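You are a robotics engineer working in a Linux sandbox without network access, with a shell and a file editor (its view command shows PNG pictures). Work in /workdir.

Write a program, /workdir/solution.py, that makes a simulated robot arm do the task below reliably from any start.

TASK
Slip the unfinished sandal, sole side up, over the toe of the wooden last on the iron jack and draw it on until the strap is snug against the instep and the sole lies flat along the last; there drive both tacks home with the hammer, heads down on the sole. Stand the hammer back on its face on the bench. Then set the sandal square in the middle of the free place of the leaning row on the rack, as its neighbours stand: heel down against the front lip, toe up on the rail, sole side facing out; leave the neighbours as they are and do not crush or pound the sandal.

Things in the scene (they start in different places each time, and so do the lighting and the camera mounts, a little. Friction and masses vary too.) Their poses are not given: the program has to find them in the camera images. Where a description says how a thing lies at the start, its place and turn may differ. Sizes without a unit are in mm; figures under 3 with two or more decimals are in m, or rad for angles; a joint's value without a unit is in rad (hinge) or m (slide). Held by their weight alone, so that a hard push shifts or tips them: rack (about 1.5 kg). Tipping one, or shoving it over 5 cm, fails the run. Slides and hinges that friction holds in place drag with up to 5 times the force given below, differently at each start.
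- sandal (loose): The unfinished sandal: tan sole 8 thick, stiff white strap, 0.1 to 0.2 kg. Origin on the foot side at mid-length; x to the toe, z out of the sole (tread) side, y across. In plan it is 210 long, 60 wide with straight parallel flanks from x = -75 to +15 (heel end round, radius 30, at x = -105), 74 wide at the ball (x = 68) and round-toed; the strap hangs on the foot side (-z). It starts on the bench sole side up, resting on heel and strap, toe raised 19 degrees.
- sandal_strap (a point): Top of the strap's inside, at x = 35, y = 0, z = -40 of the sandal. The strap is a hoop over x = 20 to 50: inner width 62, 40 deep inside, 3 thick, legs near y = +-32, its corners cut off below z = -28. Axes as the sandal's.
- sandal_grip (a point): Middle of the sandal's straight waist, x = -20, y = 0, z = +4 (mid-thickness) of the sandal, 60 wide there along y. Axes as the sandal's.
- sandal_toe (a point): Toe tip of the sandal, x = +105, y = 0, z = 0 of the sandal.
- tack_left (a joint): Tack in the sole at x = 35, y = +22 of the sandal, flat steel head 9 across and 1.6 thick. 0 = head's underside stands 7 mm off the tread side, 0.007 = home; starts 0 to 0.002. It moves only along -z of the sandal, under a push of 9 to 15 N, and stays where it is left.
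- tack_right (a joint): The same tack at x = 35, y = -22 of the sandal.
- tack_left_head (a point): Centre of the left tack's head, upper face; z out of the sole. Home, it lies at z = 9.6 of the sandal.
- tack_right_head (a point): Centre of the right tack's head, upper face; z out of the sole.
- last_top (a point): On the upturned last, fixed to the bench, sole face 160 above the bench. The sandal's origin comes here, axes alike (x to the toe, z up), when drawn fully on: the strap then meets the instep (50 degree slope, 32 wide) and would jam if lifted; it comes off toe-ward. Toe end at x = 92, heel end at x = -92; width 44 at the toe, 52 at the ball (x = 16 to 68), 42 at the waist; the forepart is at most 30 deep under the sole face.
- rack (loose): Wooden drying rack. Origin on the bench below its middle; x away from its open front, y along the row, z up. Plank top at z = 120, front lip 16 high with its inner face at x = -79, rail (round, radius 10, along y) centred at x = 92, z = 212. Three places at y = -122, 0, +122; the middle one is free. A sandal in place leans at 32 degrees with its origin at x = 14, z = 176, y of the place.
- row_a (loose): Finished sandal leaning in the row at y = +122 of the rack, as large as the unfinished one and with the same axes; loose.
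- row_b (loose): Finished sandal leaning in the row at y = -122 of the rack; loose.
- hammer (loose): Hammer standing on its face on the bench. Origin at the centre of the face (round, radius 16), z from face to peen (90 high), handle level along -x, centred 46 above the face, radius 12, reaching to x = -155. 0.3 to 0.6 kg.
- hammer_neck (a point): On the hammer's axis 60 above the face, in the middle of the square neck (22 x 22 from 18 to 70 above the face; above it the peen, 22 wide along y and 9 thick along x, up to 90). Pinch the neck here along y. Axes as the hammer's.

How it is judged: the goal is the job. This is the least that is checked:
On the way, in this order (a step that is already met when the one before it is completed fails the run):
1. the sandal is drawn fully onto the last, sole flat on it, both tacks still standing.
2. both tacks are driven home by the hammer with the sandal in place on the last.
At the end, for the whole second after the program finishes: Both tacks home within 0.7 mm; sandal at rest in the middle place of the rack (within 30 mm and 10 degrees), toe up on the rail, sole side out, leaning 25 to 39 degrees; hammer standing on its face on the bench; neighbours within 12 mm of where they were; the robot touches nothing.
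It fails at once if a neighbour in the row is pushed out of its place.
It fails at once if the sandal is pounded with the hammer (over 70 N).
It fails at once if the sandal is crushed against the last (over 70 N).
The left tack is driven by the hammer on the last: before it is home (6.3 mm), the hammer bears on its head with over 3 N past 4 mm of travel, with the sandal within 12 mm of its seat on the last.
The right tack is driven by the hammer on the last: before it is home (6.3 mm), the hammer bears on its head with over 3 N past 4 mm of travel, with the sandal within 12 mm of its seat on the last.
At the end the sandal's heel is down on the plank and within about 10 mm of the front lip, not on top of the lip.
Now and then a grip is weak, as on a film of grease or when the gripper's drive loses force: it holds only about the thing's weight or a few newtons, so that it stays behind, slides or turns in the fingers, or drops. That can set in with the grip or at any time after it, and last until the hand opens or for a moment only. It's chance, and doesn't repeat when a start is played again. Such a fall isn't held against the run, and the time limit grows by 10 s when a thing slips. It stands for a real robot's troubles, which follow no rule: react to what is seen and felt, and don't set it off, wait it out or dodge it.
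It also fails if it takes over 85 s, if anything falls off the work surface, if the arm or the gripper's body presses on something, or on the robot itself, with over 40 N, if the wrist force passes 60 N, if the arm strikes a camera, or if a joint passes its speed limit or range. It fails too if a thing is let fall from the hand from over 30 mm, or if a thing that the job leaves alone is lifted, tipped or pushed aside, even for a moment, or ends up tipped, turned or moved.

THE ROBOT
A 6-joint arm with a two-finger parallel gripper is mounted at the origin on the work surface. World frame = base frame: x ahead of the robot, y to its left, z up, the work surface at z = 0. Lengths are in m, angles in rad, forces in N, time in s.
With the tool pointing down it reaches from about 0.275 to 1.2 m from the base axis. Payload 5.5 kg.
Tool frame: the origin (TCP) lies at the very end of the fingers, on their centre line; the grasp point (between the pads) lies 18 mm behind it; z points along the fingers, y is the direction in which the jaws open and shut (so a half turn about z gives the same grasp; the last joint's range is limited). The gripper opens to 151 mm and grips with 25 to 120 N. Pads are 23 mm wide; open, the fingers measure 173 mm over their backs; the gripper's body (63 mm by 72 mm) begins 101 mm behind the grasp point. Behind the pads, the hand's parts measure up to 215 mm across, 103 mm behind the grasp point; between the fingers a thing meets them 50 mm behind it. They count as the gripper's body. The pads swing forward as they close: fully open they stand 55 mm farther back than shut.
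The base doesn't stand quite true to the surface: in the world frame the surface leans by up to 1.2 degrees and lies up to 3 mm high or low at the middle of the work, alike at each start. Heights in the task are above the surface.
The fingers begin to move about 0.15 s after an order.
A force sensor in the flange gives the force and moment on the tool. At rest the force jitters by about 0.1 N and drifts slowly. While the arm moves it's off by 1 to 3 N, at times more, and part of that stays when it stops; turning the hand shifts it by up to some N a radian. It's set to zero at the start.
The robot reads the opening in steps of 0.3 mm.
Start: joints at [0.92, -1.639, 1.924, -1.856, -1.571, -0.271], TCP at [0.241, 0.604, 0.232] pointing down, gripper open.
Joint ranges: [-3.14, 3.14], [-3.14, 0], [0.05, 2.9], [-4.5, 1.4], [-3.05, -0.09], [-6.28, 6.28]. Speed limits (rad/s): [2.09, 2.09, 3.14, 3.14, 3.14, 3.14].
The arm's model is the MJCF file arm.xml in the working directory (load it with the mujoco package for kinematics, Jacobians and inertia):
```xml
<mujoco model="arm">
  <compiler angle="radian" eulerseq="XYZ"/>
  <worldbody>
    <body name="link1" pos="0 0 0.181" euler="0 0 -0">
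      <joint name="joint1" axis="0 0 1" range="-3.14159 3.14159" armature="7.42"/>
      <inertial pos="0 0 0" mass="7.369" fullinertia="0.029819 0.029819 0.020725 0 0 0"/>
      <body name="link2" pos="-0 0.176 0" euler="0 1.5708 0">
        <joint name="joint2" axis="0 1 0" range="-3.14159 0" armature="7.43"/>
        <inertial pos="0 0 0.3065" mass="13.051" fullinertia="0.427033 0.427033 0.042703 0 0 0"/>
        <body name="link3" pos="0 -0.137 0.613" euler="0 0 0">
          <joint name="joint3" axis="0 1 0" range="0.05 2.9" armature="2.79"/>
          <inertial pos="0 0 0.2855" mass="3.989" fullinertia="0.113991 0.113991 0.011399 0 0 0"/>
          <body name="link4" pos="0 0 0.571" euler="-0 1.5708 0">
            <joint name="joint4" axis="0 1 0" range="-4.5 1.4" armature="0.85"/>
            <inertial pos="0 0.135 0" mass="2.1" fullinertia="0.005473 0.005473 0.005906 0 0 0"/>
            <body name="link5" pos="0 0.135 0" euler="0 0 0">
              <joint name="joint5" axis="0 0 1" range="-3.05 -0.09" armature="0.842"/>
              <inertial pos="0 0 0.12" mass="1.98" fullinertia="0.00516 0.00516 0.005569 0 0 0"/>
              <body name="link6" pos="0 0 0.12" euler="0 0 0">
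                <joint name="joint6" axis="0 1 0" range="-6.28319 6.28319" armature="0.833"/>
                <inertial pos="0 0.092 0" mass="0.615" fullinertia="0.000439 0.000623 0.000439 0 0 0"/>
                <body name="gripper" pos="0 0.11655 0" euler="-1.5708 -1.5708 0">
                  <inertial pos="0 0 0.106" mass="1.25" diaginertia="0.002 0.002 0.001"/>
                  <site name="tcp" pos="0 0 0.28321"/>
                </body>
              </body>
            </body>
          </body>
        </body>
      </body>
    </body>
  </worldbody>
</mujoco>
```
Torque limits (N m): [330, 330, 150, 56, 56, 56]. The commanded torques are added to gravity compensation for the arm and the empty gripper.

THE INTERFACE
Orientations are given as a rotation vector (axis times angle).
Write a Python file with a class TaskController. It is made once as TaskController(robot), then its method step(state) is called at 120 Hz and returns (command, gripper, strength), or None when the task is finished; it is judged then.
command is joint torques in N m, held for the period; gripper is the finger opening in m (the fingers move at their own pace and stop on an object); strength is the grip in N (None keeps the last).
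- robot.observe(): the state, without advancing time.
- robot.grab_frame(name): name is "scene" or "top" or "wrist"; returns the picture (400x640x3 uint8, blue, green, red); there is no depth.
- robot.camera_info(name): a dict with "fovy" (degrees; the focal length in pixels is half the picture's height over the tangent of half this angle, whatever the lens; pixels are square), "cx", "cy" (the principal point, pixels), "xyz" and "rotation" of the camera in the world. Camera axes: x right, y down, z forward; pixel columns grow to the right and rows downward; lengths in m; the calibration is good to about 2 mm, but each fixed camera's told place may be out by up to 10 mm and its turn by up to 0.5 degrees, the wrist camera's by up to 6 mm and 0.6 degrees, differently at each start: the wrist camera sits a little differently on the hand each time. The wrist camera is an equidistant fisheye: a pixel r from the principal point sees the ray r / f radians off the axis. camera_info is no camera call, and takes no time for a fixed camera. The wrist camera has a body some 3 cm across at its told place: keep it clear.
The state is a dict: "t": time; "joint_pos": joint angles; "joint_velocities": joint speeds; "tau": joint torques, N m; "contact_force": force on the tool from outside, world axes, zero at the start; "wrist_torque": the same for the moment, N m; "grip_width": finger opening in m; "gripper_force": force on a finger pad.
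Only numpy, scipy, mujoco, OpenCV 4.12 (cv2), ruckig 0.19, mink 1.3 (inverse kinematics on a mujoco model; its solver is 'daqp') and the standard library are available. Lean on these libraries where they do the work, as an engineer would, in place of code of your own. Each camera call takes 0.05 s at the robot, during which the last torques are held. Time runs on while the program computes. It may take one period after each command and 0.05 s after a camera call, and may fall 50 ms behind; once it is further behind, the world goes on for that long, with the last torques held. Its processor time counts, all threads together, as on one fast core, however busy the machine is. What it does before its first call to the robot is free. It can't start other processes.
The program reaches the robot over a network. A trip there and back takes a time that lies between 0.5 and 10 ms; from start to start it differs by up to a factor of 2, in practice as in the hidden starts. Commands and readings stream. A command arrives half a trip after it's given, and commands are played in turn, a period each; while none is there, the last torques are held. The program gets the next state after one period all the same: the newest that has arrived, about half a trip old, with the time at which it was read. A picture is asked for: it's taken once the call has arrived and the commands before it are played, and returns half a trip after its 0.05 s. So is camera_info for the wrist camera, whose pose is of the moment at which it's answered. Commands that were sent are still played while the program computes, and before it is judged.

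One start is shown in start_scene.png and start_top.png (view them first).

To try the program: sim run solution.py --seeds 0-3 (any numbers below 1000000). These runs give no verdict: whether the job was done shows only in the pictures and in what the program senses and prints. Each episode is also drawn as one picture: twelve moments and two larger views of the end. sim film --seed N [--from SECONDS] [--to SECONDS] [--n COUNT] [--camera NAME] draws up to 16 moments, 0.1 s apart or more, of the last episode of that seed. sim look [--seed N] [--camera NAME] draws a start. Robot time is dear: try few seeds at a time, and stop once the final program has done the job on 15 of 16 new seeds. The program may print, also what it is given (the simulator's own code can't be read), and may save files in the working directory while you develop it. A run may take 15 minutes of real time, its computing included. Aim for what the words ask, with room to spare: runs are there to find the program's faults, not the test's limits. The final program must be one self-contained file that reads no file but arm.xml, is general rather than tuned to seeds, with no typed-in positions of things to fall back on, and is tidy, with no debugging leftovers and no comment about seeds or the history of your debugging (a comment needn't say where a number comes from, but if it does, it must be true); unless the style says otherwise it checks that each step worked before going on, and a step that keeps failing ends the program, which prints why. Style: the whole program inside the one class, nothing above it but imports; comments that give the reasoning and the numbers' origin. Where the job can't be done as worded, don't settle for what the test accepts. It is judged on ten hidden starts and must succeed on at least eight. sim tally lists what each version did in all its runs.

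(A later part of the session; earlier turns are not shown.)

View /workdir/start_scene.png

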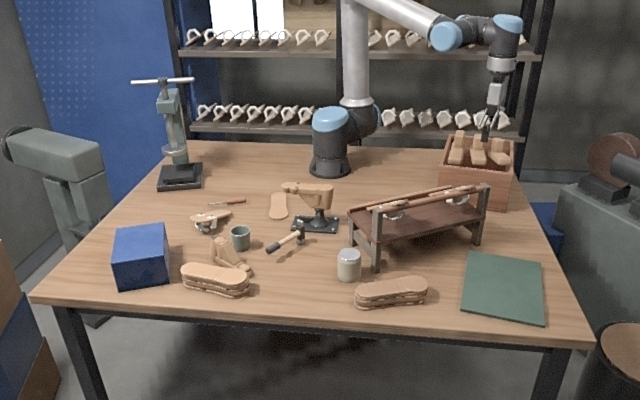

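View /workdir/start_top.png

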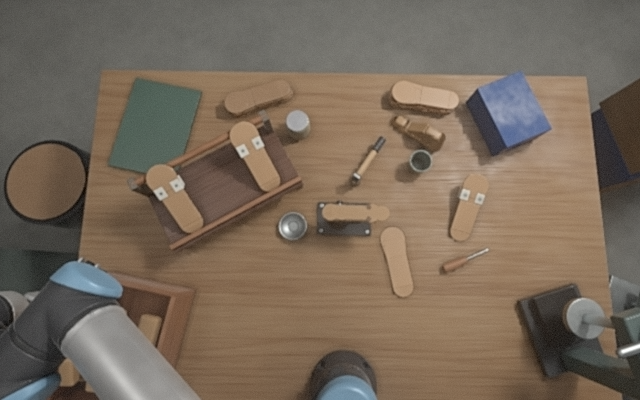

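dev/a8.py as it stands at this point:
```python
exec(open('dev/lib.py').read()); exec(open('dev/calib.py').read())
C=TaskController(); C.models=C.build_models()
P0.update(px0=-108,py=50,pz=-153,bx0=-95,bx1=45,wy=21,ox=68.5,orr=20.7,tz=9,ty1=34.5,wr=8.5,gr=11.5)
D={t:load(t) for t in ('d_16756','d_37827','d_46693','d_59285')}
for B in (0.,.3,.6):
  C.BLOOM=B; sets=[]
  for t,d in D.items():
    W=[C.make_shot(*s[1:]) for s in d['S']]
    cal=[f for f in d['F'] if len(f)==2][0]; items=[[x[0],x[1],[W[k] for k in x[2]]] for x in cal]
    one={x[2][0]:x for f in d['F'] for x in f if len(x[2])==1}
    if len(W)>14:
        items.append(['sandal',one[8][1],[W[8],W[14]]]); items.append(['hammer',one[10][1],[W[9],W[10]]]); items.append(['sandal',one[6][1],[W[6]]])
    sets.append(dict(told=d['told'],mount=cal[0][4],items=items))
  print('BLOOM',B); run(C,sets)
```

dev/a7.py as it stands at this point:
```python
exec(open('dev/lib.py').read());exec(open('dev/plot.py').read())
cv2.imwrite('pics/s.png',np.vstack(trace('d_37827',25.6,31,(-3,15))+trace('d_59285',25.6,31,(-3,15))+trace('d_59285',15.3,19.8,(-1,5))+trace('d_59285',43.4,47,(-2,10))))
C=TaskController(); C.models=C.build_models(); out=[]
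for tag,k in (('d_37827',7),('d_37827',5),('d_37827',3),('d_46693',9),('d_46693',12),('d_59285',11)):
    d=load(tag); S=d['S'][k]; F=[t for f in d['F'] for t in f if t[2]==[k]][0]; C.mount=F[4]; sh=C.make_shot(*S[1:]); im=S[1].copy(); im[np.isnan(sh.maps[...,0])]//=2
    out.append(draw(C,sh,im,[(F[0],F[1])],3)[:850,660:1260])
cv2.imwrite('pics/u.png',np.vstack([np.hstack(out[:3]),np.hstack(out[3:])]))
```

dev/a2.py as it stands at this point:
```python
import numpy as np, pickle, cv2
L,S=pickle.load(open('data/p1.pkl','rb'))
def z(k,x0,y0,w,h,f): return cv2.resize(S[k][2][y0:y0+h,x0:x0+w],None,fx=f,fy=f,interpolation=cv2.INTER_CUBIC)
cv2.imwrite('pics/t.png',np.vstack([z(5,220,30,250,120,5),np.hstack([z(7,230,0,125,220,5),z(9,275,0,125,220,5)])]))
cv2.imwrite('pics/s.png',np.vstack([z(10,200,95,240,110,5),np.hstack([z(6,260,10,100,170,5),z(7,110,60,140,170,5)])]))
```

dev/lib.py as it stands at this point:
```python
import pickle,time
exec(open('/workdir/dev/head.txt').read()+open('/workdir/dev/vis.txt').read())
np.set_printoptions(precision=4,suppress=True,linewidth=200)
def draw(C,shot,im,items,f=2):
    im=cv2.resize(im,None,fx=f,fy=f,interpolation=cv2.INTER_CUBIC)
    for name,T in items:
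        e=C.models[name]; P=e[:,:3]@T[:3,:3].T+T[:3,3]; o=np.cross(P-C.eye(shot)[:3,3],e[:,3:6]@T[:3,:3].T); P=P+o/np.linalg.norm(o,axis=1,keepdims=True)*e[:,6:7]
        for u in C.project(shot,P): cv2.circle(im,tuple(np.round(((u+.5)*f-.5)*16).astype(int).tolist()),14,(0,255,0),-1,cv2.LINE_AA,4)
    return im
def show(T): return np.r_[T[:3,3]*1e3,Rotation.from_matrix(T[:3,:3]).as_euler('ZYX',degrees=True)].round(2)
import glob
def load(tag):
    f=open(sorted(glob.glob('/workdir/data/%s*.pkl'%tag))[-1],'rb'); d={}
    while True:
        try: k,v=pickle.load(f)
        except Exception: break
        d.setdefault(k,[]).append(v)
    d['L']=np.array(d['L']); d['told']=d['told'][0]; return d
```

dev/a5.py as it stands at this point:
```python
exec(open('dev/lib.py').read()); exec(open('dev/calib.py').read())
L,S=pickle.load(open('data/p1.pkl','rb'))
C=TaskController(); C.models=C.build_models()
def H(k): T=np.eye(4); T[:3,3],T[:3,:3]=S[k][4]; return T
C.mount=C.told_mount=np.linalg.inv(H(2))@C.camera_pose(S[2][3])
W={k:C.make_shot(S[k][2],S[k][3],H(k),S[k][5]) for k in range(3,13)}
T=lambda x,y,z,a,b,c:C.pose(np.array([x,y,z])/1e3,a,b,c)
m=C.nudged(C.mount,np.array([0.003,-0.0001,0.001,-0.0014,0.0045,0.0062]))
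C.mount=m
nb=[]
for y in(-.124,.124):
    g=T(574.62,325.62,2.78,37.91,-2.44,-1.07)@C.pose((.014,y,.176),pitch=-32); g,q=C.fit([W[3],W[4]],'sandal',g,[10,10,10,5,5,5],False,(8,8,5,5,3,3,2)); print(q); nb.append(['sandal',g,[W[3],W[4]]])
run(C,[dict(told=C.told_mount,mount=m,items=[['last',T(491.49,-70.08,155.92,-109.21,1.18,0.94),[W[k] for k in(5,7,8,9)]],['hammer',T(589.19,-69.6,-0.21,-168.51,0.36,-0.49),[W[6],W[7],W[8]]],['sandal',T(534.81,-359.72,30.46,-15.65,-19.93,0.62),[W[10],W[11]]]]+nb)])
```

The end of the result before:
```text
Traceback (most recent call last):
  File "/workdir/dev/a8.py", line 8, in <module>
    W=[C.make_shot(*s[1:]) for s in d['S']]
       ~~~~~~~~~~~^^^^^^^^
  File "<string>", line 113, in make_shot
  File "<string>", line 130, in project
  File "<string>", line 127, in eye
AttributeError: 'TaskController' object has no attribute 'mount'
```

```bash
cd /workdir; sed -i "s/    W=\[C.make_shot/    C.mount=d['told']; W=[C.make_shot/" dev/a8.py; python3 dev/a8.py
```

```text
BLOOM 0.0
tx0=19.70(0.13), tx1=50.18(0.10), ty0=10.86(0.04), ty1=34.51(0.07), tz=9.63(0.41), dx=35.00(0.00), dy=15.94(0.07), dr=6.79(0.04), hx=-67.74(0.31), hr=22.33(0.14), ox=69.63(0.23), orr=20.08(0.15), wy=18.46(0.08), px0=-109.90(0.67), px1=57.97(0.45), py=50.57(0.25), pz=-157.18(1.88), bx0=-94.83(0.56), bx1=43.96(0.38), by=38.44(0.28), bz=-141.01(1.72), br=6.10(0.07), gr=11.42(0.06), wr=7.88(0.06), gx=-104.64(0.54), gb=-155.75(1.02), pex=3.69(0.07), pey=10.46(0.13), ny=11.35(0.21), sw=0.25(0.05)
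{'last': np.float64(0.30186354802887283), 'sandal': np.float64(0.13925420781164777), 'hammer': np.float64(0.2759559535134205)}
mount [-0.0024  0.0001 -0.0051 -0.0037  0.0075  0.0035] [  79.43   -2.12 -227.72   90.17    0.24  -17.48]
   last [ 570.72 -126.43  156.66 -106.53    0.1     1.26] [-0.0216  0.0045  0.9998]
   sandal [ 571.16 -277.11   29.28  -11.48  -19.84    0.85] [-0.3356  0.053   0.9405]
mount [ 0.0021  0.0036  0.0009  0.0064  0.0014 -0.0052] [  83.86    1.37 -221.7    89.67   -0.33  -17.83]
   last [561.87 -96.82 157.88 -78.28  -0.38   1.28] [-0.0233  0.0019  0.9997]
   sandal [ 433.54 -287.87   27.97   -0.52  -20.22    1.15] [-0.3458 -0.017   0.9382]
   sandal [561.34 -97.31 155.98 -78.45   0.12   0.69] [-0.0114 -0.0044  0.9999]
   hammer [678.56 -82.36  -1.15 166.31   1.29   2.27] [-0.0124  0.0438  0.999 ]
   sandal [ 434.02 -287.21   53.43   -1.09  -17.79    4.11] [-0.306  -0.0658  0.9497]
mount [ 0.0017 -0.0015  0.0015  0.001  -0.0069 -0.0003] [  83.55   -3.72 -221.13   89.95   -0.03  -18.31]
   last [ 541.59 -121.04  157.32  -78.7    -0.26    1.32] [-0.0235 -0.      0.9997]
   sandal [ 479.51 -318.54   28.81    6.38  -20.02    0.12] [-0.3399 -0.0401  0.9396]
   sandal [ 541.31 -121.41  155.49  -79.01    0.44    2.66] [-0.044  -0.0163  0.9989]
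   hammer [ 598.15   54.31   -2.55 -147.99    0.65   -4.  ] [ 0.0273 -0.0652  0.9975]
   sandal [ 480.14 -317.83   57.05    6.22  -20.32    1.05] [-0.3432 -0.0558  0.9376]
mount [-0.0003  0.0033 -0.      0.0018  0.0077  0.0075] [  81.52    1.07 -222.59   90.4    -0.07  -17.47]
   last [ 519.31  -12.18  156.81 -101.28    0.1     1.13] [-0.0196  0.0022  0.9998]
   sandal [ 528.4  -354.38   29.93   21.21  -19.59   -1.5 ] [-0.322  -0.0969  0.9418]
   sandal [ 519.04  -12.35  156.02 -101.45    0.75    1.66] [-0.031  -0.0071  0.9995]
   hammer [643.29 -15.5   -1.62 162.62   0.97  -3.85] [-0.0362 -0.0591  0.9976]
   sandal [ 528.21 -353.94   58.4    21.16  -19.82   -1.34] [-0.3245 -0.1004  0.9405]
BLOOM 0.3
tx0=20.08(0.13), tx1=49.96(0.10), ty0=11.11(0.04), ty1=34.18(0.07), tz=9.78(0.41), dx=35.00(0.00), dy=15.94(0.07), dr=7.07(0.04), hx=-67.91(0.31), hr=21.96(0.14), ox=69.48(0.23), orr=19.82(0.15), wy=18.18(0.08), px0=-110.45(0.67), px1=58.24(0.45), py=51.01(0.25), pz=-156.88(1.88), bx0=-95.02(0.56), bx1=43.88(0.38), by=38.39(0.28), bz=-141.29(1.72), br=5.70(0.07), gr=11.78(0.06), wr=7.53(0.06), gx=-104.56(0.54), gb=-156.66(1.03), pex=3.29(0.07), pey=9.97(0.13), ny=12.21(0.21), sw=-0.06(0.05)
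{'last': np.float64(0.3106855404200817), 'sandal': np.float64(0.1466663702684331), 'hammer': np.float64(0.2696448765200803)}
mount [-0.0023 -0.0001 -0.0052 -0.004   0.0071  0.0032] [  79.54   -2.31 -227.79   90.15    0.26  -17.51]
   last [ 570.8  -126.41  156.6  -106.46    0.05    1.23] [-0.0208  0.0052  0.9998]
   sandal [ 571.22 -277.1    29.07  -11.48  -19.83    0.32] [-0.3336  0.062   0.9407]
mount [ 0.0022  0.0036  0.0008  0.0064  0.0011 -0.0045] [  83.97    1.4  -221.73   89.71   -0.33  -17.85]
   last [561.89 -96.79 158.06 -78.33  -0.43   1.28] [-0.0233  0.0028  0.9997]
   sandal [ 433.56 -287.92   27.84   -0.54  -20.23    1.2 ] [-0.3458 -0.0178  0.9381]
   sandal [561.31 -97.29 156.13 -78.51   0.01   0.4 ] [-0.0068 -0.0015  1.    ]
   hammer [677.72 -82.57  -0.82 166.41   0.7    2.42] [-0.0019  0.044   0.999 ]
   sandal [ 433.75 -287.06   54.53   -1.23  -17.19    4.74] [-0.2962 -0.0763  0.9521]
mount [ 0.0019 -0.0013  0.0016  0.0015 -0.0075  0.0001] [  83.73   -3.57 -221.01   89.97   -0.05  -18.34]
   last [ 541.6  -121.06  157.3   -78.75   -0.28    1.3 ] [-0.0231  0.0004  0.9997]
   sandal [ 479.57 -318.51   28.41    6.34  -20.11    0.2 ] [-0.3413 -0.0415  0.939 ]
   sandal [ 541.3  -121.36  155.33  -79.02    0.31    2.41] [-0.0402 -0.0133  0.9991]
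   hammer [ 598.44   54.23   -4.75 -148.08    1.2    -3.48] [ 0.0143 -0.0625  0.9979]
   sandal [ 480.02 -317.73   57.82    6.1   -19.93    1.58] [-0.3359 -0.0635  0.9397]
mount [-0.0006  0.0033  0.0001  0.0019  0.0085  0.0058] [  81.2     1.05 -222.47   90.3    -0.08  -17.42]
   last [ 519.29  -12.14  156.6  -101.16    0.05    1.15] [-0.0198  0.0031  0.9998]
   sandal [ 528.46 -354.31   29.44   21.36  -19.63   -1.43] [-0.3218 -0.0991  0.9416]
   sandal [ 519.07  -12.2   156.07 -101.37    0.47    1.73] [-0.0312 -0.0022  0.9995]
   hammer [642.41 -15.45  -1.46 162.71   0.43  -3.69] [-0.0263 -0.0592  0.9979]
   sandal [ 527.9  -354.04   59.05   21.19  -19.3    -0.91] [-0.3138 -0.1046  0.9437]
BLOOM 0.6
tx0=20.41(0.13), tx1=49.70(0.10), ty0=11.36(0.04), ty1=33.90(0.07), tz=9.82(0.41), dx=35.00(0.00), dy=15.95(0.07), dr=7.36(0.04), hx=-67.89(0.32), hr=21.67(0.14), ox=69.31(0.23), orr=19.61(0.14), wy=17.65(0.08), px0=-111.39(0.67), px1=58.38(0.46), py=51.48(0.24), pz=-157.31(1.88), bx0=-95.38(0.56), bx1=43.56(0.38), by=38.39(0.28), bz=-141.27(1.72), br=5.28(0.07), gr=12.11(0.06), wr=7.16(0.07), gx=-104.45(0.54), gb=-157.41(1.04), pex=2.94(0.07), pey=9.56(0.12), ny=12.81(0.22), sw=-0.35(0.05)
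{'last': np.float64(0.3067747195513798), 'sandal': np.float64(0.15390417350171387), 'hammer': np.float64(0.2401834062141885)}
mount [-0.0024  0.0002 -0.0051 -0.0033  0.0073  0.0034] [  79.46   -2.02 -227.7    90.16    0.22  -17.49]
   last [ 570.74 -126.37  156.49 -106.48   -0.07    1.24] [-0.0205  0.0074  0.9998]
   sandal [ 571.26 -277.09   28.76  -11.48  -19.98    0.88] [-0.3379  0.0529  0.9397]
mount [ 0.0021  0.0036  0.0011  0.0066  0.0012 -0.0058] [  83.87    1.4  -221.51   89.64   -0.35  -17.84]
   last [561.76 -96.83 157.49 -78.22  -0.51   1.34] [-0.0247  0.004   0.9997]
   sandal [ 433.61 -287.83   27.33   -0.48  -20.37    0.98] [-0.3481 -0.0142  0.9373]
   sandal [561.3  -97.17 155.93 -78.42  -0.11   0.58] [-0.0103 -0.0002  0.9999]
   hammer [677.08 -82.4   -0.93 166.51   0.3    2.33] [0.0044 0.0408 0.9992]
   sandal [ 433.74 -287.08   54.56   -1.21  -17.35    4.76] [-0.2989 -0.0766  0.9512]
mount [ 0.0019 -0.0011  0.0016  0.0023 -0.0076  0.0007] [  83.75   -3.3  -220.95   90.01   -0.1   -18.34]
   last [ 541.59 -121.07  157.19  -78.76   -0.4     1.32] [-0.0239  0.0023  0.9997]
   sandal [ 479.6  -318.48   28.19    6.32  -20.2     0.18] [-0.3429 -0.0411  0.9385]
   sandal [ 541.29 -121.35  155.33  -79.05    0.27    2.54] [-0.0426 -0.013   0.999 ]
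   hammer [ 597.99   54.12   -5.1  -148.17    0.91   -3.42] [ 0.0179 -0.059   0.9981]
   sandal [ 479.98 -317.79   58.19    6.07  -19.84    1.81] [-0.3341 -0.0673  0.9401]
mount [-0.0003  0.0034  0.0001  0.0022  0.0076  0.0068] [  81.52    1.15 -222.44   90.36   -0.09  -17.48]
   last [ 519.26  -12.14  156.65 -101.2    -0.06    1.16] [-0.0196  0.0049  0.9998]
   sandal [ 528.48 -354.31   29.26   21.24  -19.72   -1.46] [-0.3236 -0.0984  0.941 ]
   sandal [ 519.06  -12.21  156.09 -101.4     0.55    1.53] [-0.028  -0.0041  0.9996]
   hammer [641.85 -15.25  -1.02 162.62  -0.06  -3.57] [-0.0176 -0.0597  0.9981]
   sandal [ 527.85 -354.08   59.83   21.17  -18.83   -0.97] [-0.3071 -0.1007  0.9463]
```

```bash
cd /workdir; cat > dev/a9.py <<'E'
exec(open('dev/lib.py').read());exec(open('dev/plot.py').read())
def tq(tag,a,b):
    L=load(tag)['L']; L=L[(L[:,0]>a)&(L[:,0]<b)]; F=L[:,13:16]-L[:10,13:16].mean(0)
    return [plot(L[:,0],list(F.T),['mx','my','mz'],h=200),plot(L[:,0],[L[:,16]*1e3,L[:,17]],['w','g'],h=150)]
cv2.imwrite('pics/s.png',np.vstack(trace('d_37827',15.8,20,(-1,5))+trace('d_37827',36.3,39.4,(-1,6))+tq('d_37827',36.3,39.4)[1:]+trace('d_46693',15.5,20,(-1,5))))
out=[cv2.resize(load(t)['S'][k][1][50:290,240:400],None,fx=3,fy=3,interpolation=cv2.INTER_CUBIC) for t,k in (('d_37827',6),('d_37827',15),('d_46693',6),('d_59285',6))]
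cv2.imwrite('pics/u.png',np.hstack(out))
E
python3 dev/a9.py
```

View /workdir/pics/s.png

View /workdir/pics/u.png

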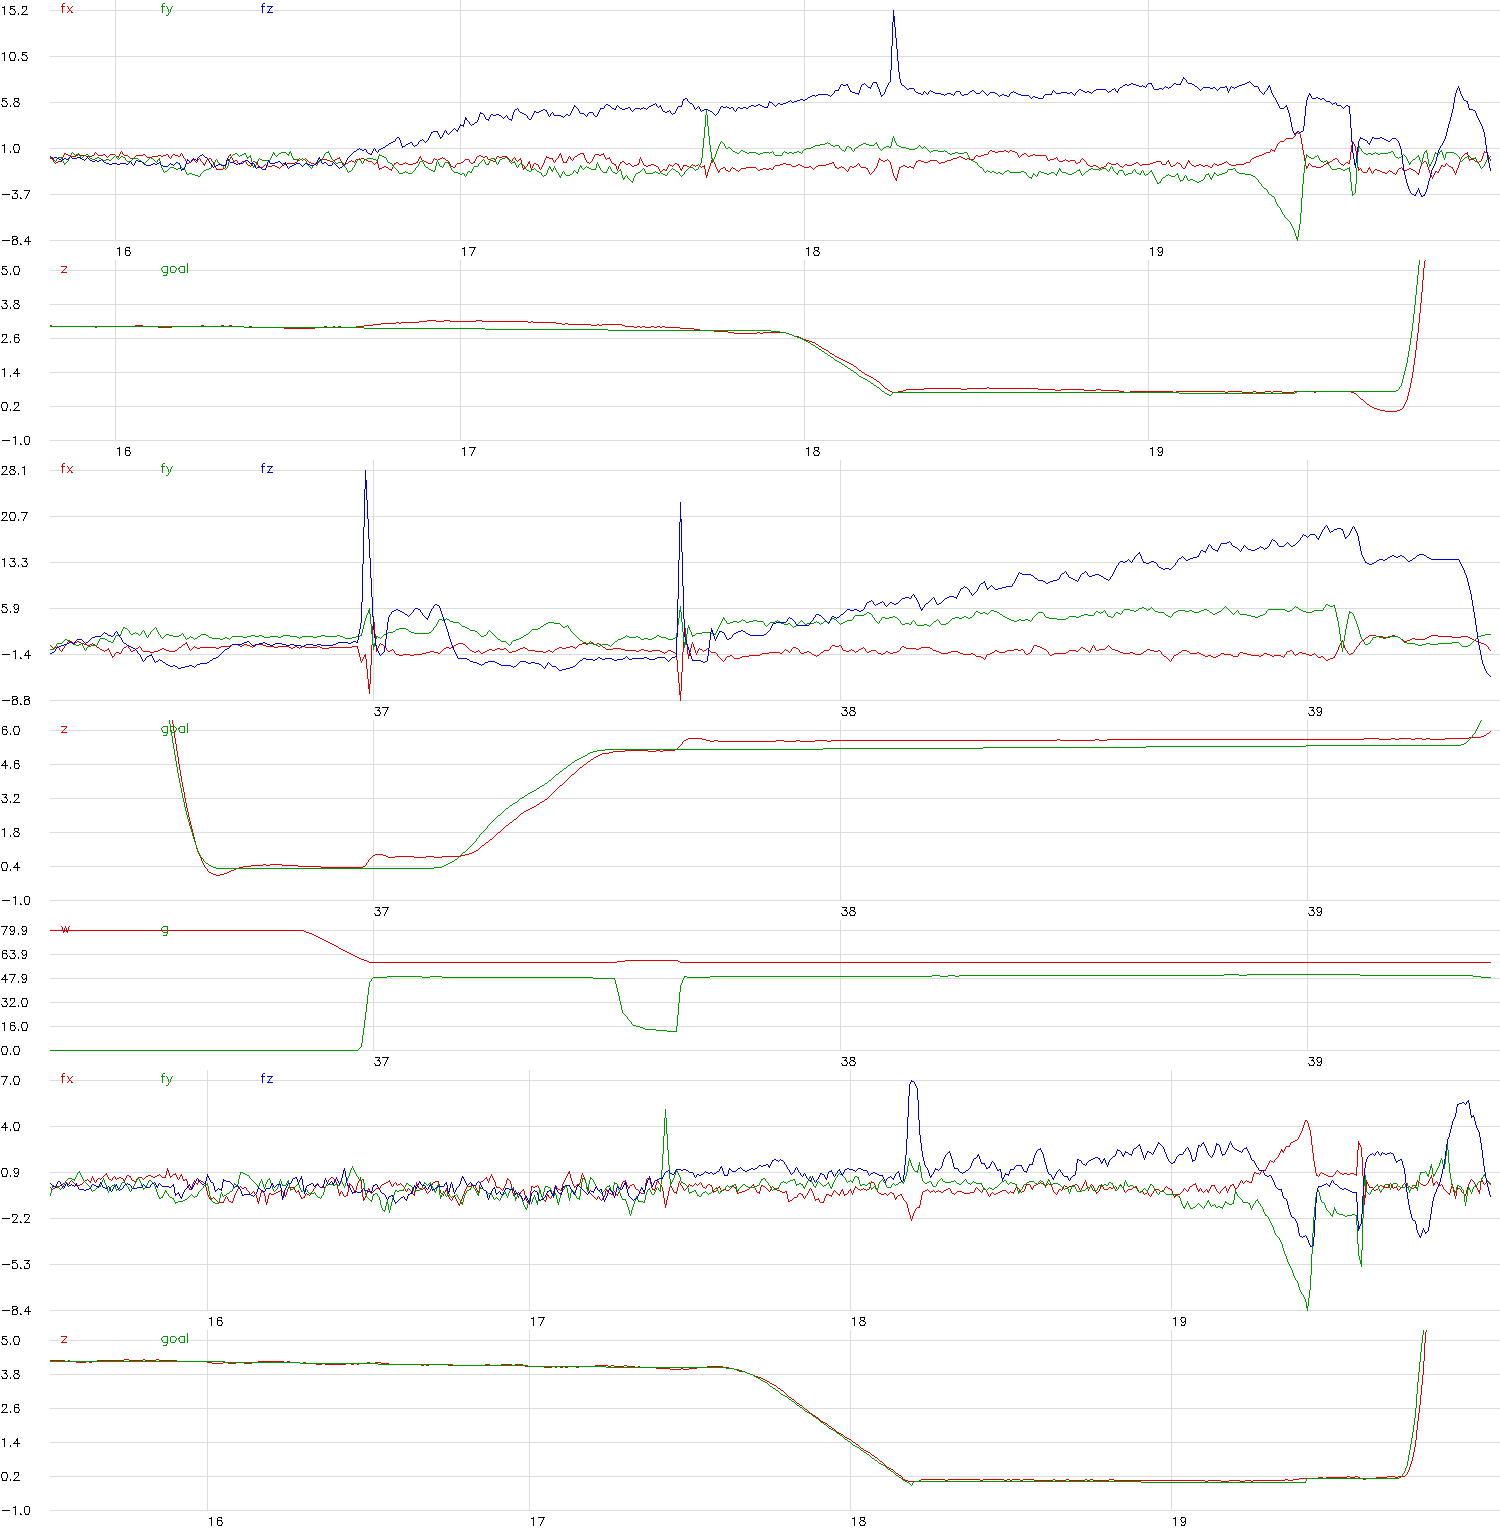

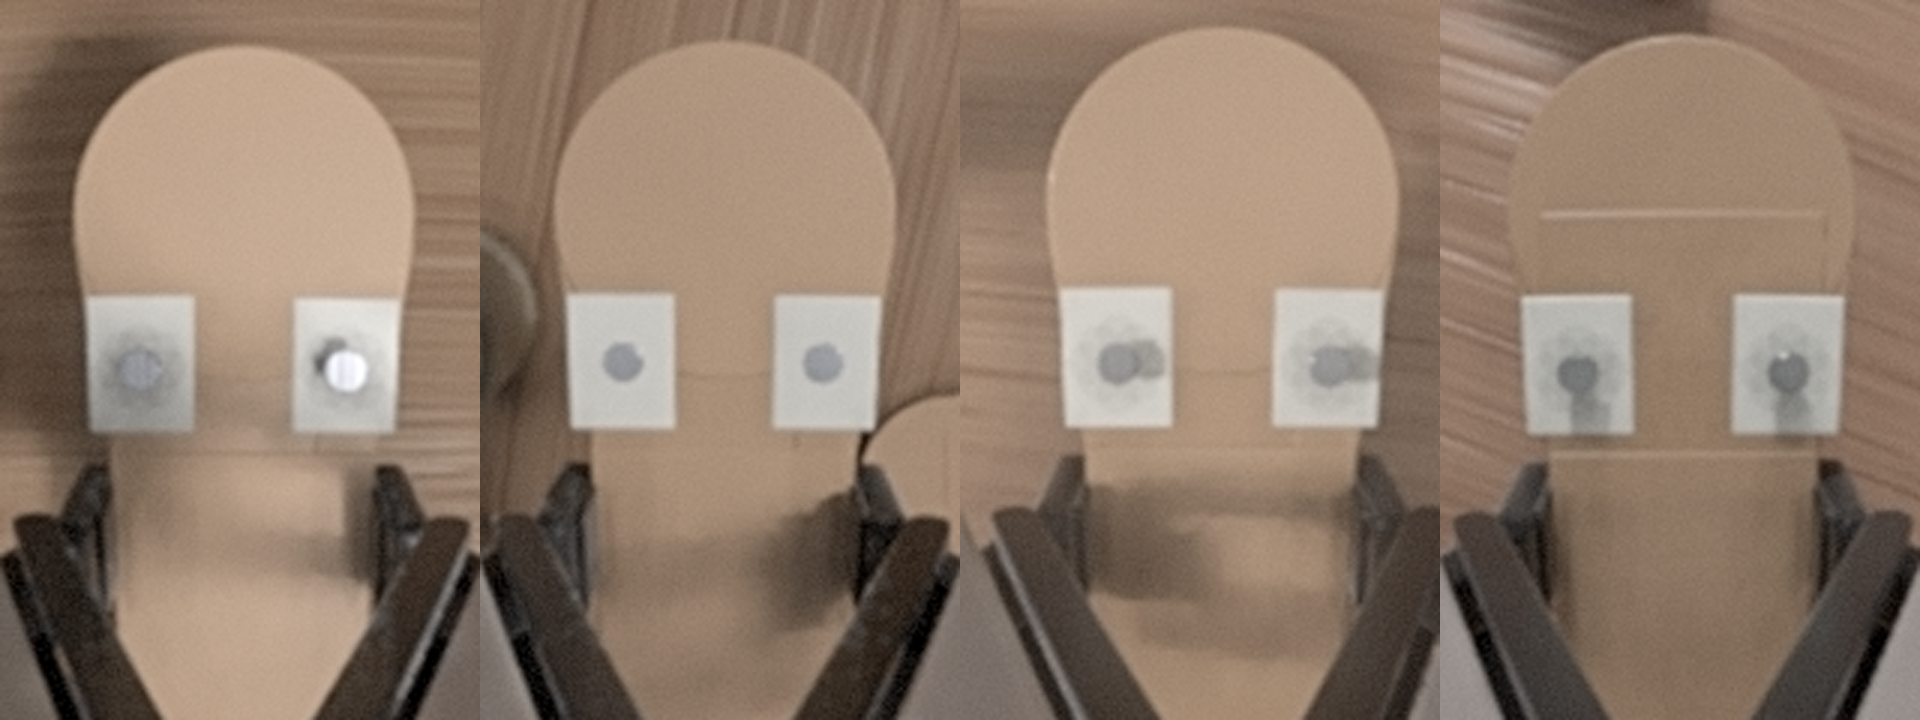

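```bash
cd /workdir; cat > dev/dips.py <<'E'
exec(open('dev/lib.py').read()); import sys,os
for f in sorted(glob.glob('data/%s*.pkl'%sys.argv[1])):
    t=os.path.basename(f)[:-4]; L=load(t)['L']; closed=L[:,18]==0; out=[]
    idx=np.flatnonzero(np.diff(np.r_[0,closed,0])).reshape(-1,2)
    for a,b in idx:
        g=L[a:b,17]; on=np.argmax(g>20)+40; g=g[on:]
        if len(g)==0: continue
        low=g<.8*np.percentile(g,95); 
        out.append('[%.1f-%.1f'%(L[a,0],L[b-1,0])+''.join(' DIP %.2f+%.2f to %.0f'%(L[a+on+i,0],(j-i)/120,g[i:j].min()) for i,j in np.flatnonzero(np.diff(np.r_[0,low,0])).reshape(-1,2))+']')
    print(t,*out)
E
python3 dev/dips.py d_
cat > dev/a10.py <<'E'
exec(open('dev/lib.py').read())
C=TaskController(); C.models=C.build_models()
exec(open('dev/calib.py').read())
out=[]
d=load('d_37827'); 
for t,ks in (('d_37827',(2,9)),('d_59285',(9,10)),('d_46693',(8,4))):
    d=load(t); out+= [d['S'][k][1] for k in ks]
cv2.imwrite('pics/u.png',np.vstack([np.hstack(out[i:i+2]) for i in (0,2,4)]))
E
python3 dev/a10.py; sim look --seed 16 --camera scene
```

View /workdir/pics/u.png

```text
d_16756
d_37827 [11.8-19.4] [23.1-33.4] [36.7-45.9 DIP 37.52+0.13 to 12]
d_46693 [11.6-19.4] [23.4-33.2 DIP 24.09+0.05 to 51] [37.1-46.5]
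d_59285 [11.0-19.2] [23.0-33.4] [37.1-46.6]
picture: /workdir/pics/look_29.png
```

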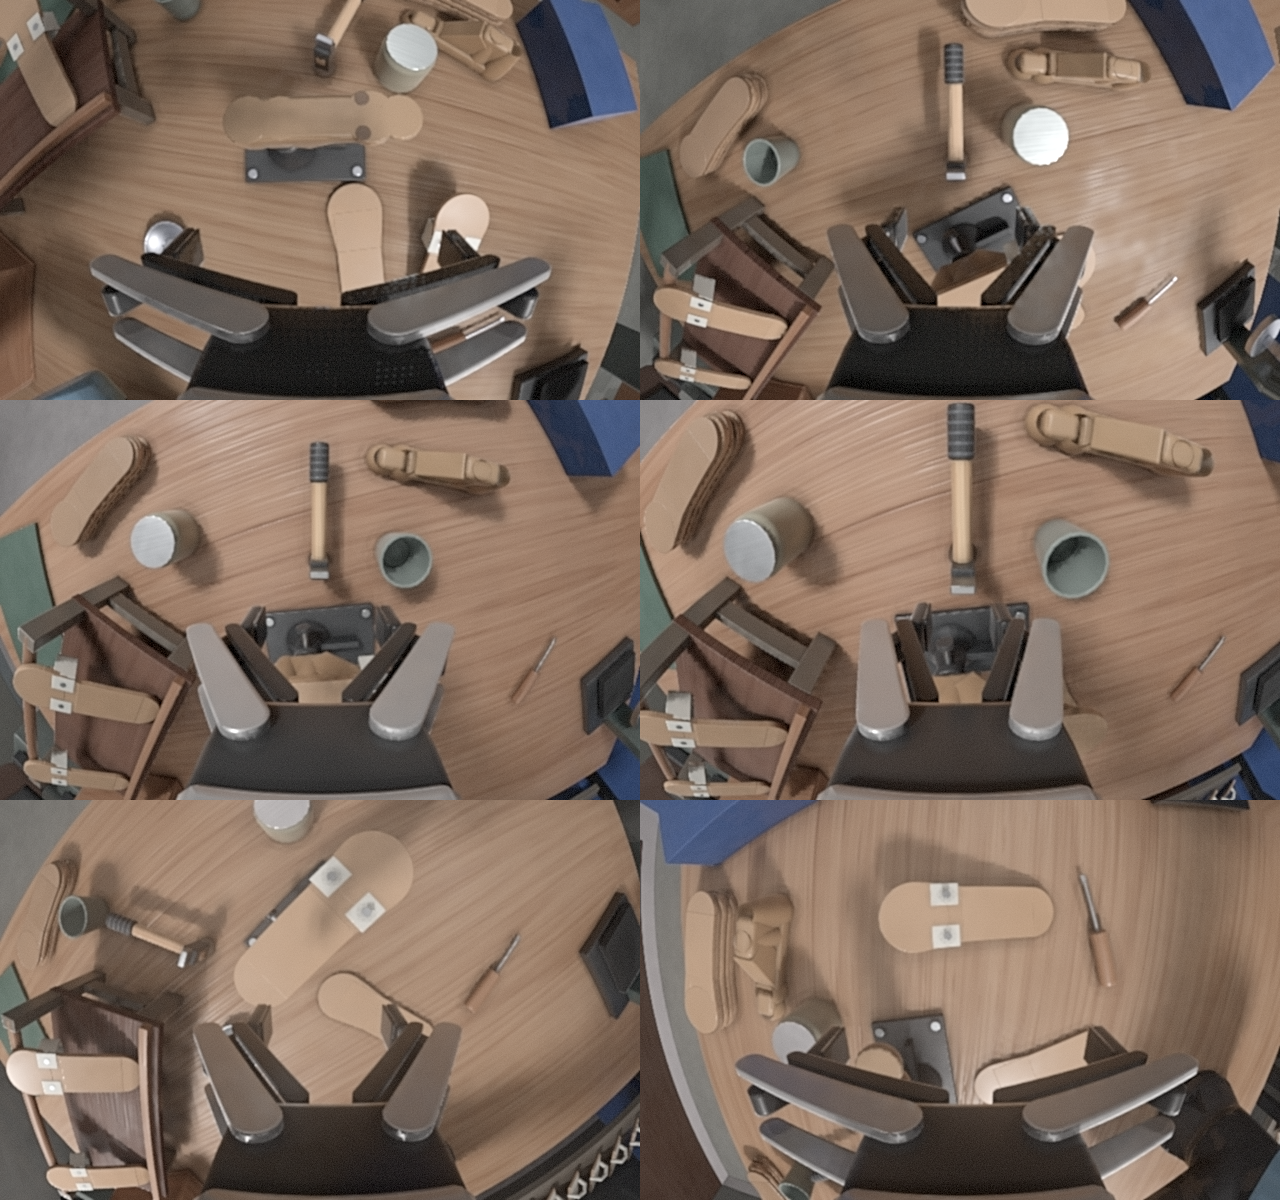

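```bash
cd /workdir; cat > dev/a11.py <<'E'
exec(open('dev/lib.py').read())
C=TaskController(); C.models=C.build_models()
for tag in ('d_37827','d_59285','d_46693'):
  d=load(tag)
  for k in (10,11):
    F=[t for f in d['F'] for t in f if t[2]==[k]][0]; C.mount=F[4]; sh=C.make_shot(*d['S'][k][1:]); T=F[1]
    xs=np.arange(-160,-98,.25); P=np.array([[[x/1e3,y/1e3,.058] for x in xs] for y in(-2,0,2)])
    pr=C.sample(sh.maps,C.project(sh,P@T[:3,:3].T+T[:3,3]))[...,0].mean(0); g=np.gradient(pr)
    print(tag,k,[(float(xs[i]),round(float(g[i]*4),2)) for i in range(3,len(xs)-3) if abs(g[i])>.01 and abs(g[i])>=np.nanmax(abs(g[i-3:i+4]))])
E
python3 dev/a11.py
```

```text
d_37827 10 [(-156.5, -0.2), (-154.0, 0.09), (-149.0, 0.13), (-146.25, -0.13), (-140.25, 0.14), (-136.5, -0.1), (-131.5, 0.1), (-128.25, -0.11), (-122.25, 0.1), (-119.5, -0.1), (-112.75, 0.13), (-110.0, -0.12), (-106.0, 0.29)]
d_37827 11 [(-141.5, 0.17), (-138.5, -0.15), (-132.5, 0.15), (-129.5, -0.15), (-123.0, 0.14), (-120.5, -0.17), (-114.5, 0.13), (-111.75, -0.1), (-109.25, -0.21), (-107.5, 0.49)]
d_59285 10 [(-156.25, -0.17), (-150.25, 0.07), (-147.75, -0.08), (-141.5, 0.09), (-138.0, -0.1), (-132.25, 0.1), (-129.25, -0.12), (-123.5, 0.12), (-120.0, -0.11), (-114.0, 0.12), (-110.75, -0.14), (-107.25, 0.36)]
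d_59285 11 [(-142.0, 0.1), (-138.75, -0.13), (-132.25, 0.14), (-129.75, -0.15), (-123.75, 0.19), (-120.75, -0.14), (-114.5, 0.15), (-111.75, -0.16), (-109.25, -0.12), (-107.5, 0.54)]
d_46693 10 [(-153.25, 0.12), (-146.25, -0.07), (-139.5, 0.06), (-136.75, -0.08), (-130.0, 0.08), (-128.25, -0.08), (-121.5, 0.08), (-119.0, -0.09), (-112.25, 0.12), (-109.5, -0.12), (-105.25, 0.26)]
d_46693 11 [(-140.0, 0.13), (-137.75, -0.12), (-131.5, 0.12), (-129.25, -0.14), (-122.75, 0.14), (-120.5, -0.12), (-114.5, 0.19), (-112.0, -0.17), (-109.5, -0.18), (-107.25, 0.48)]
```

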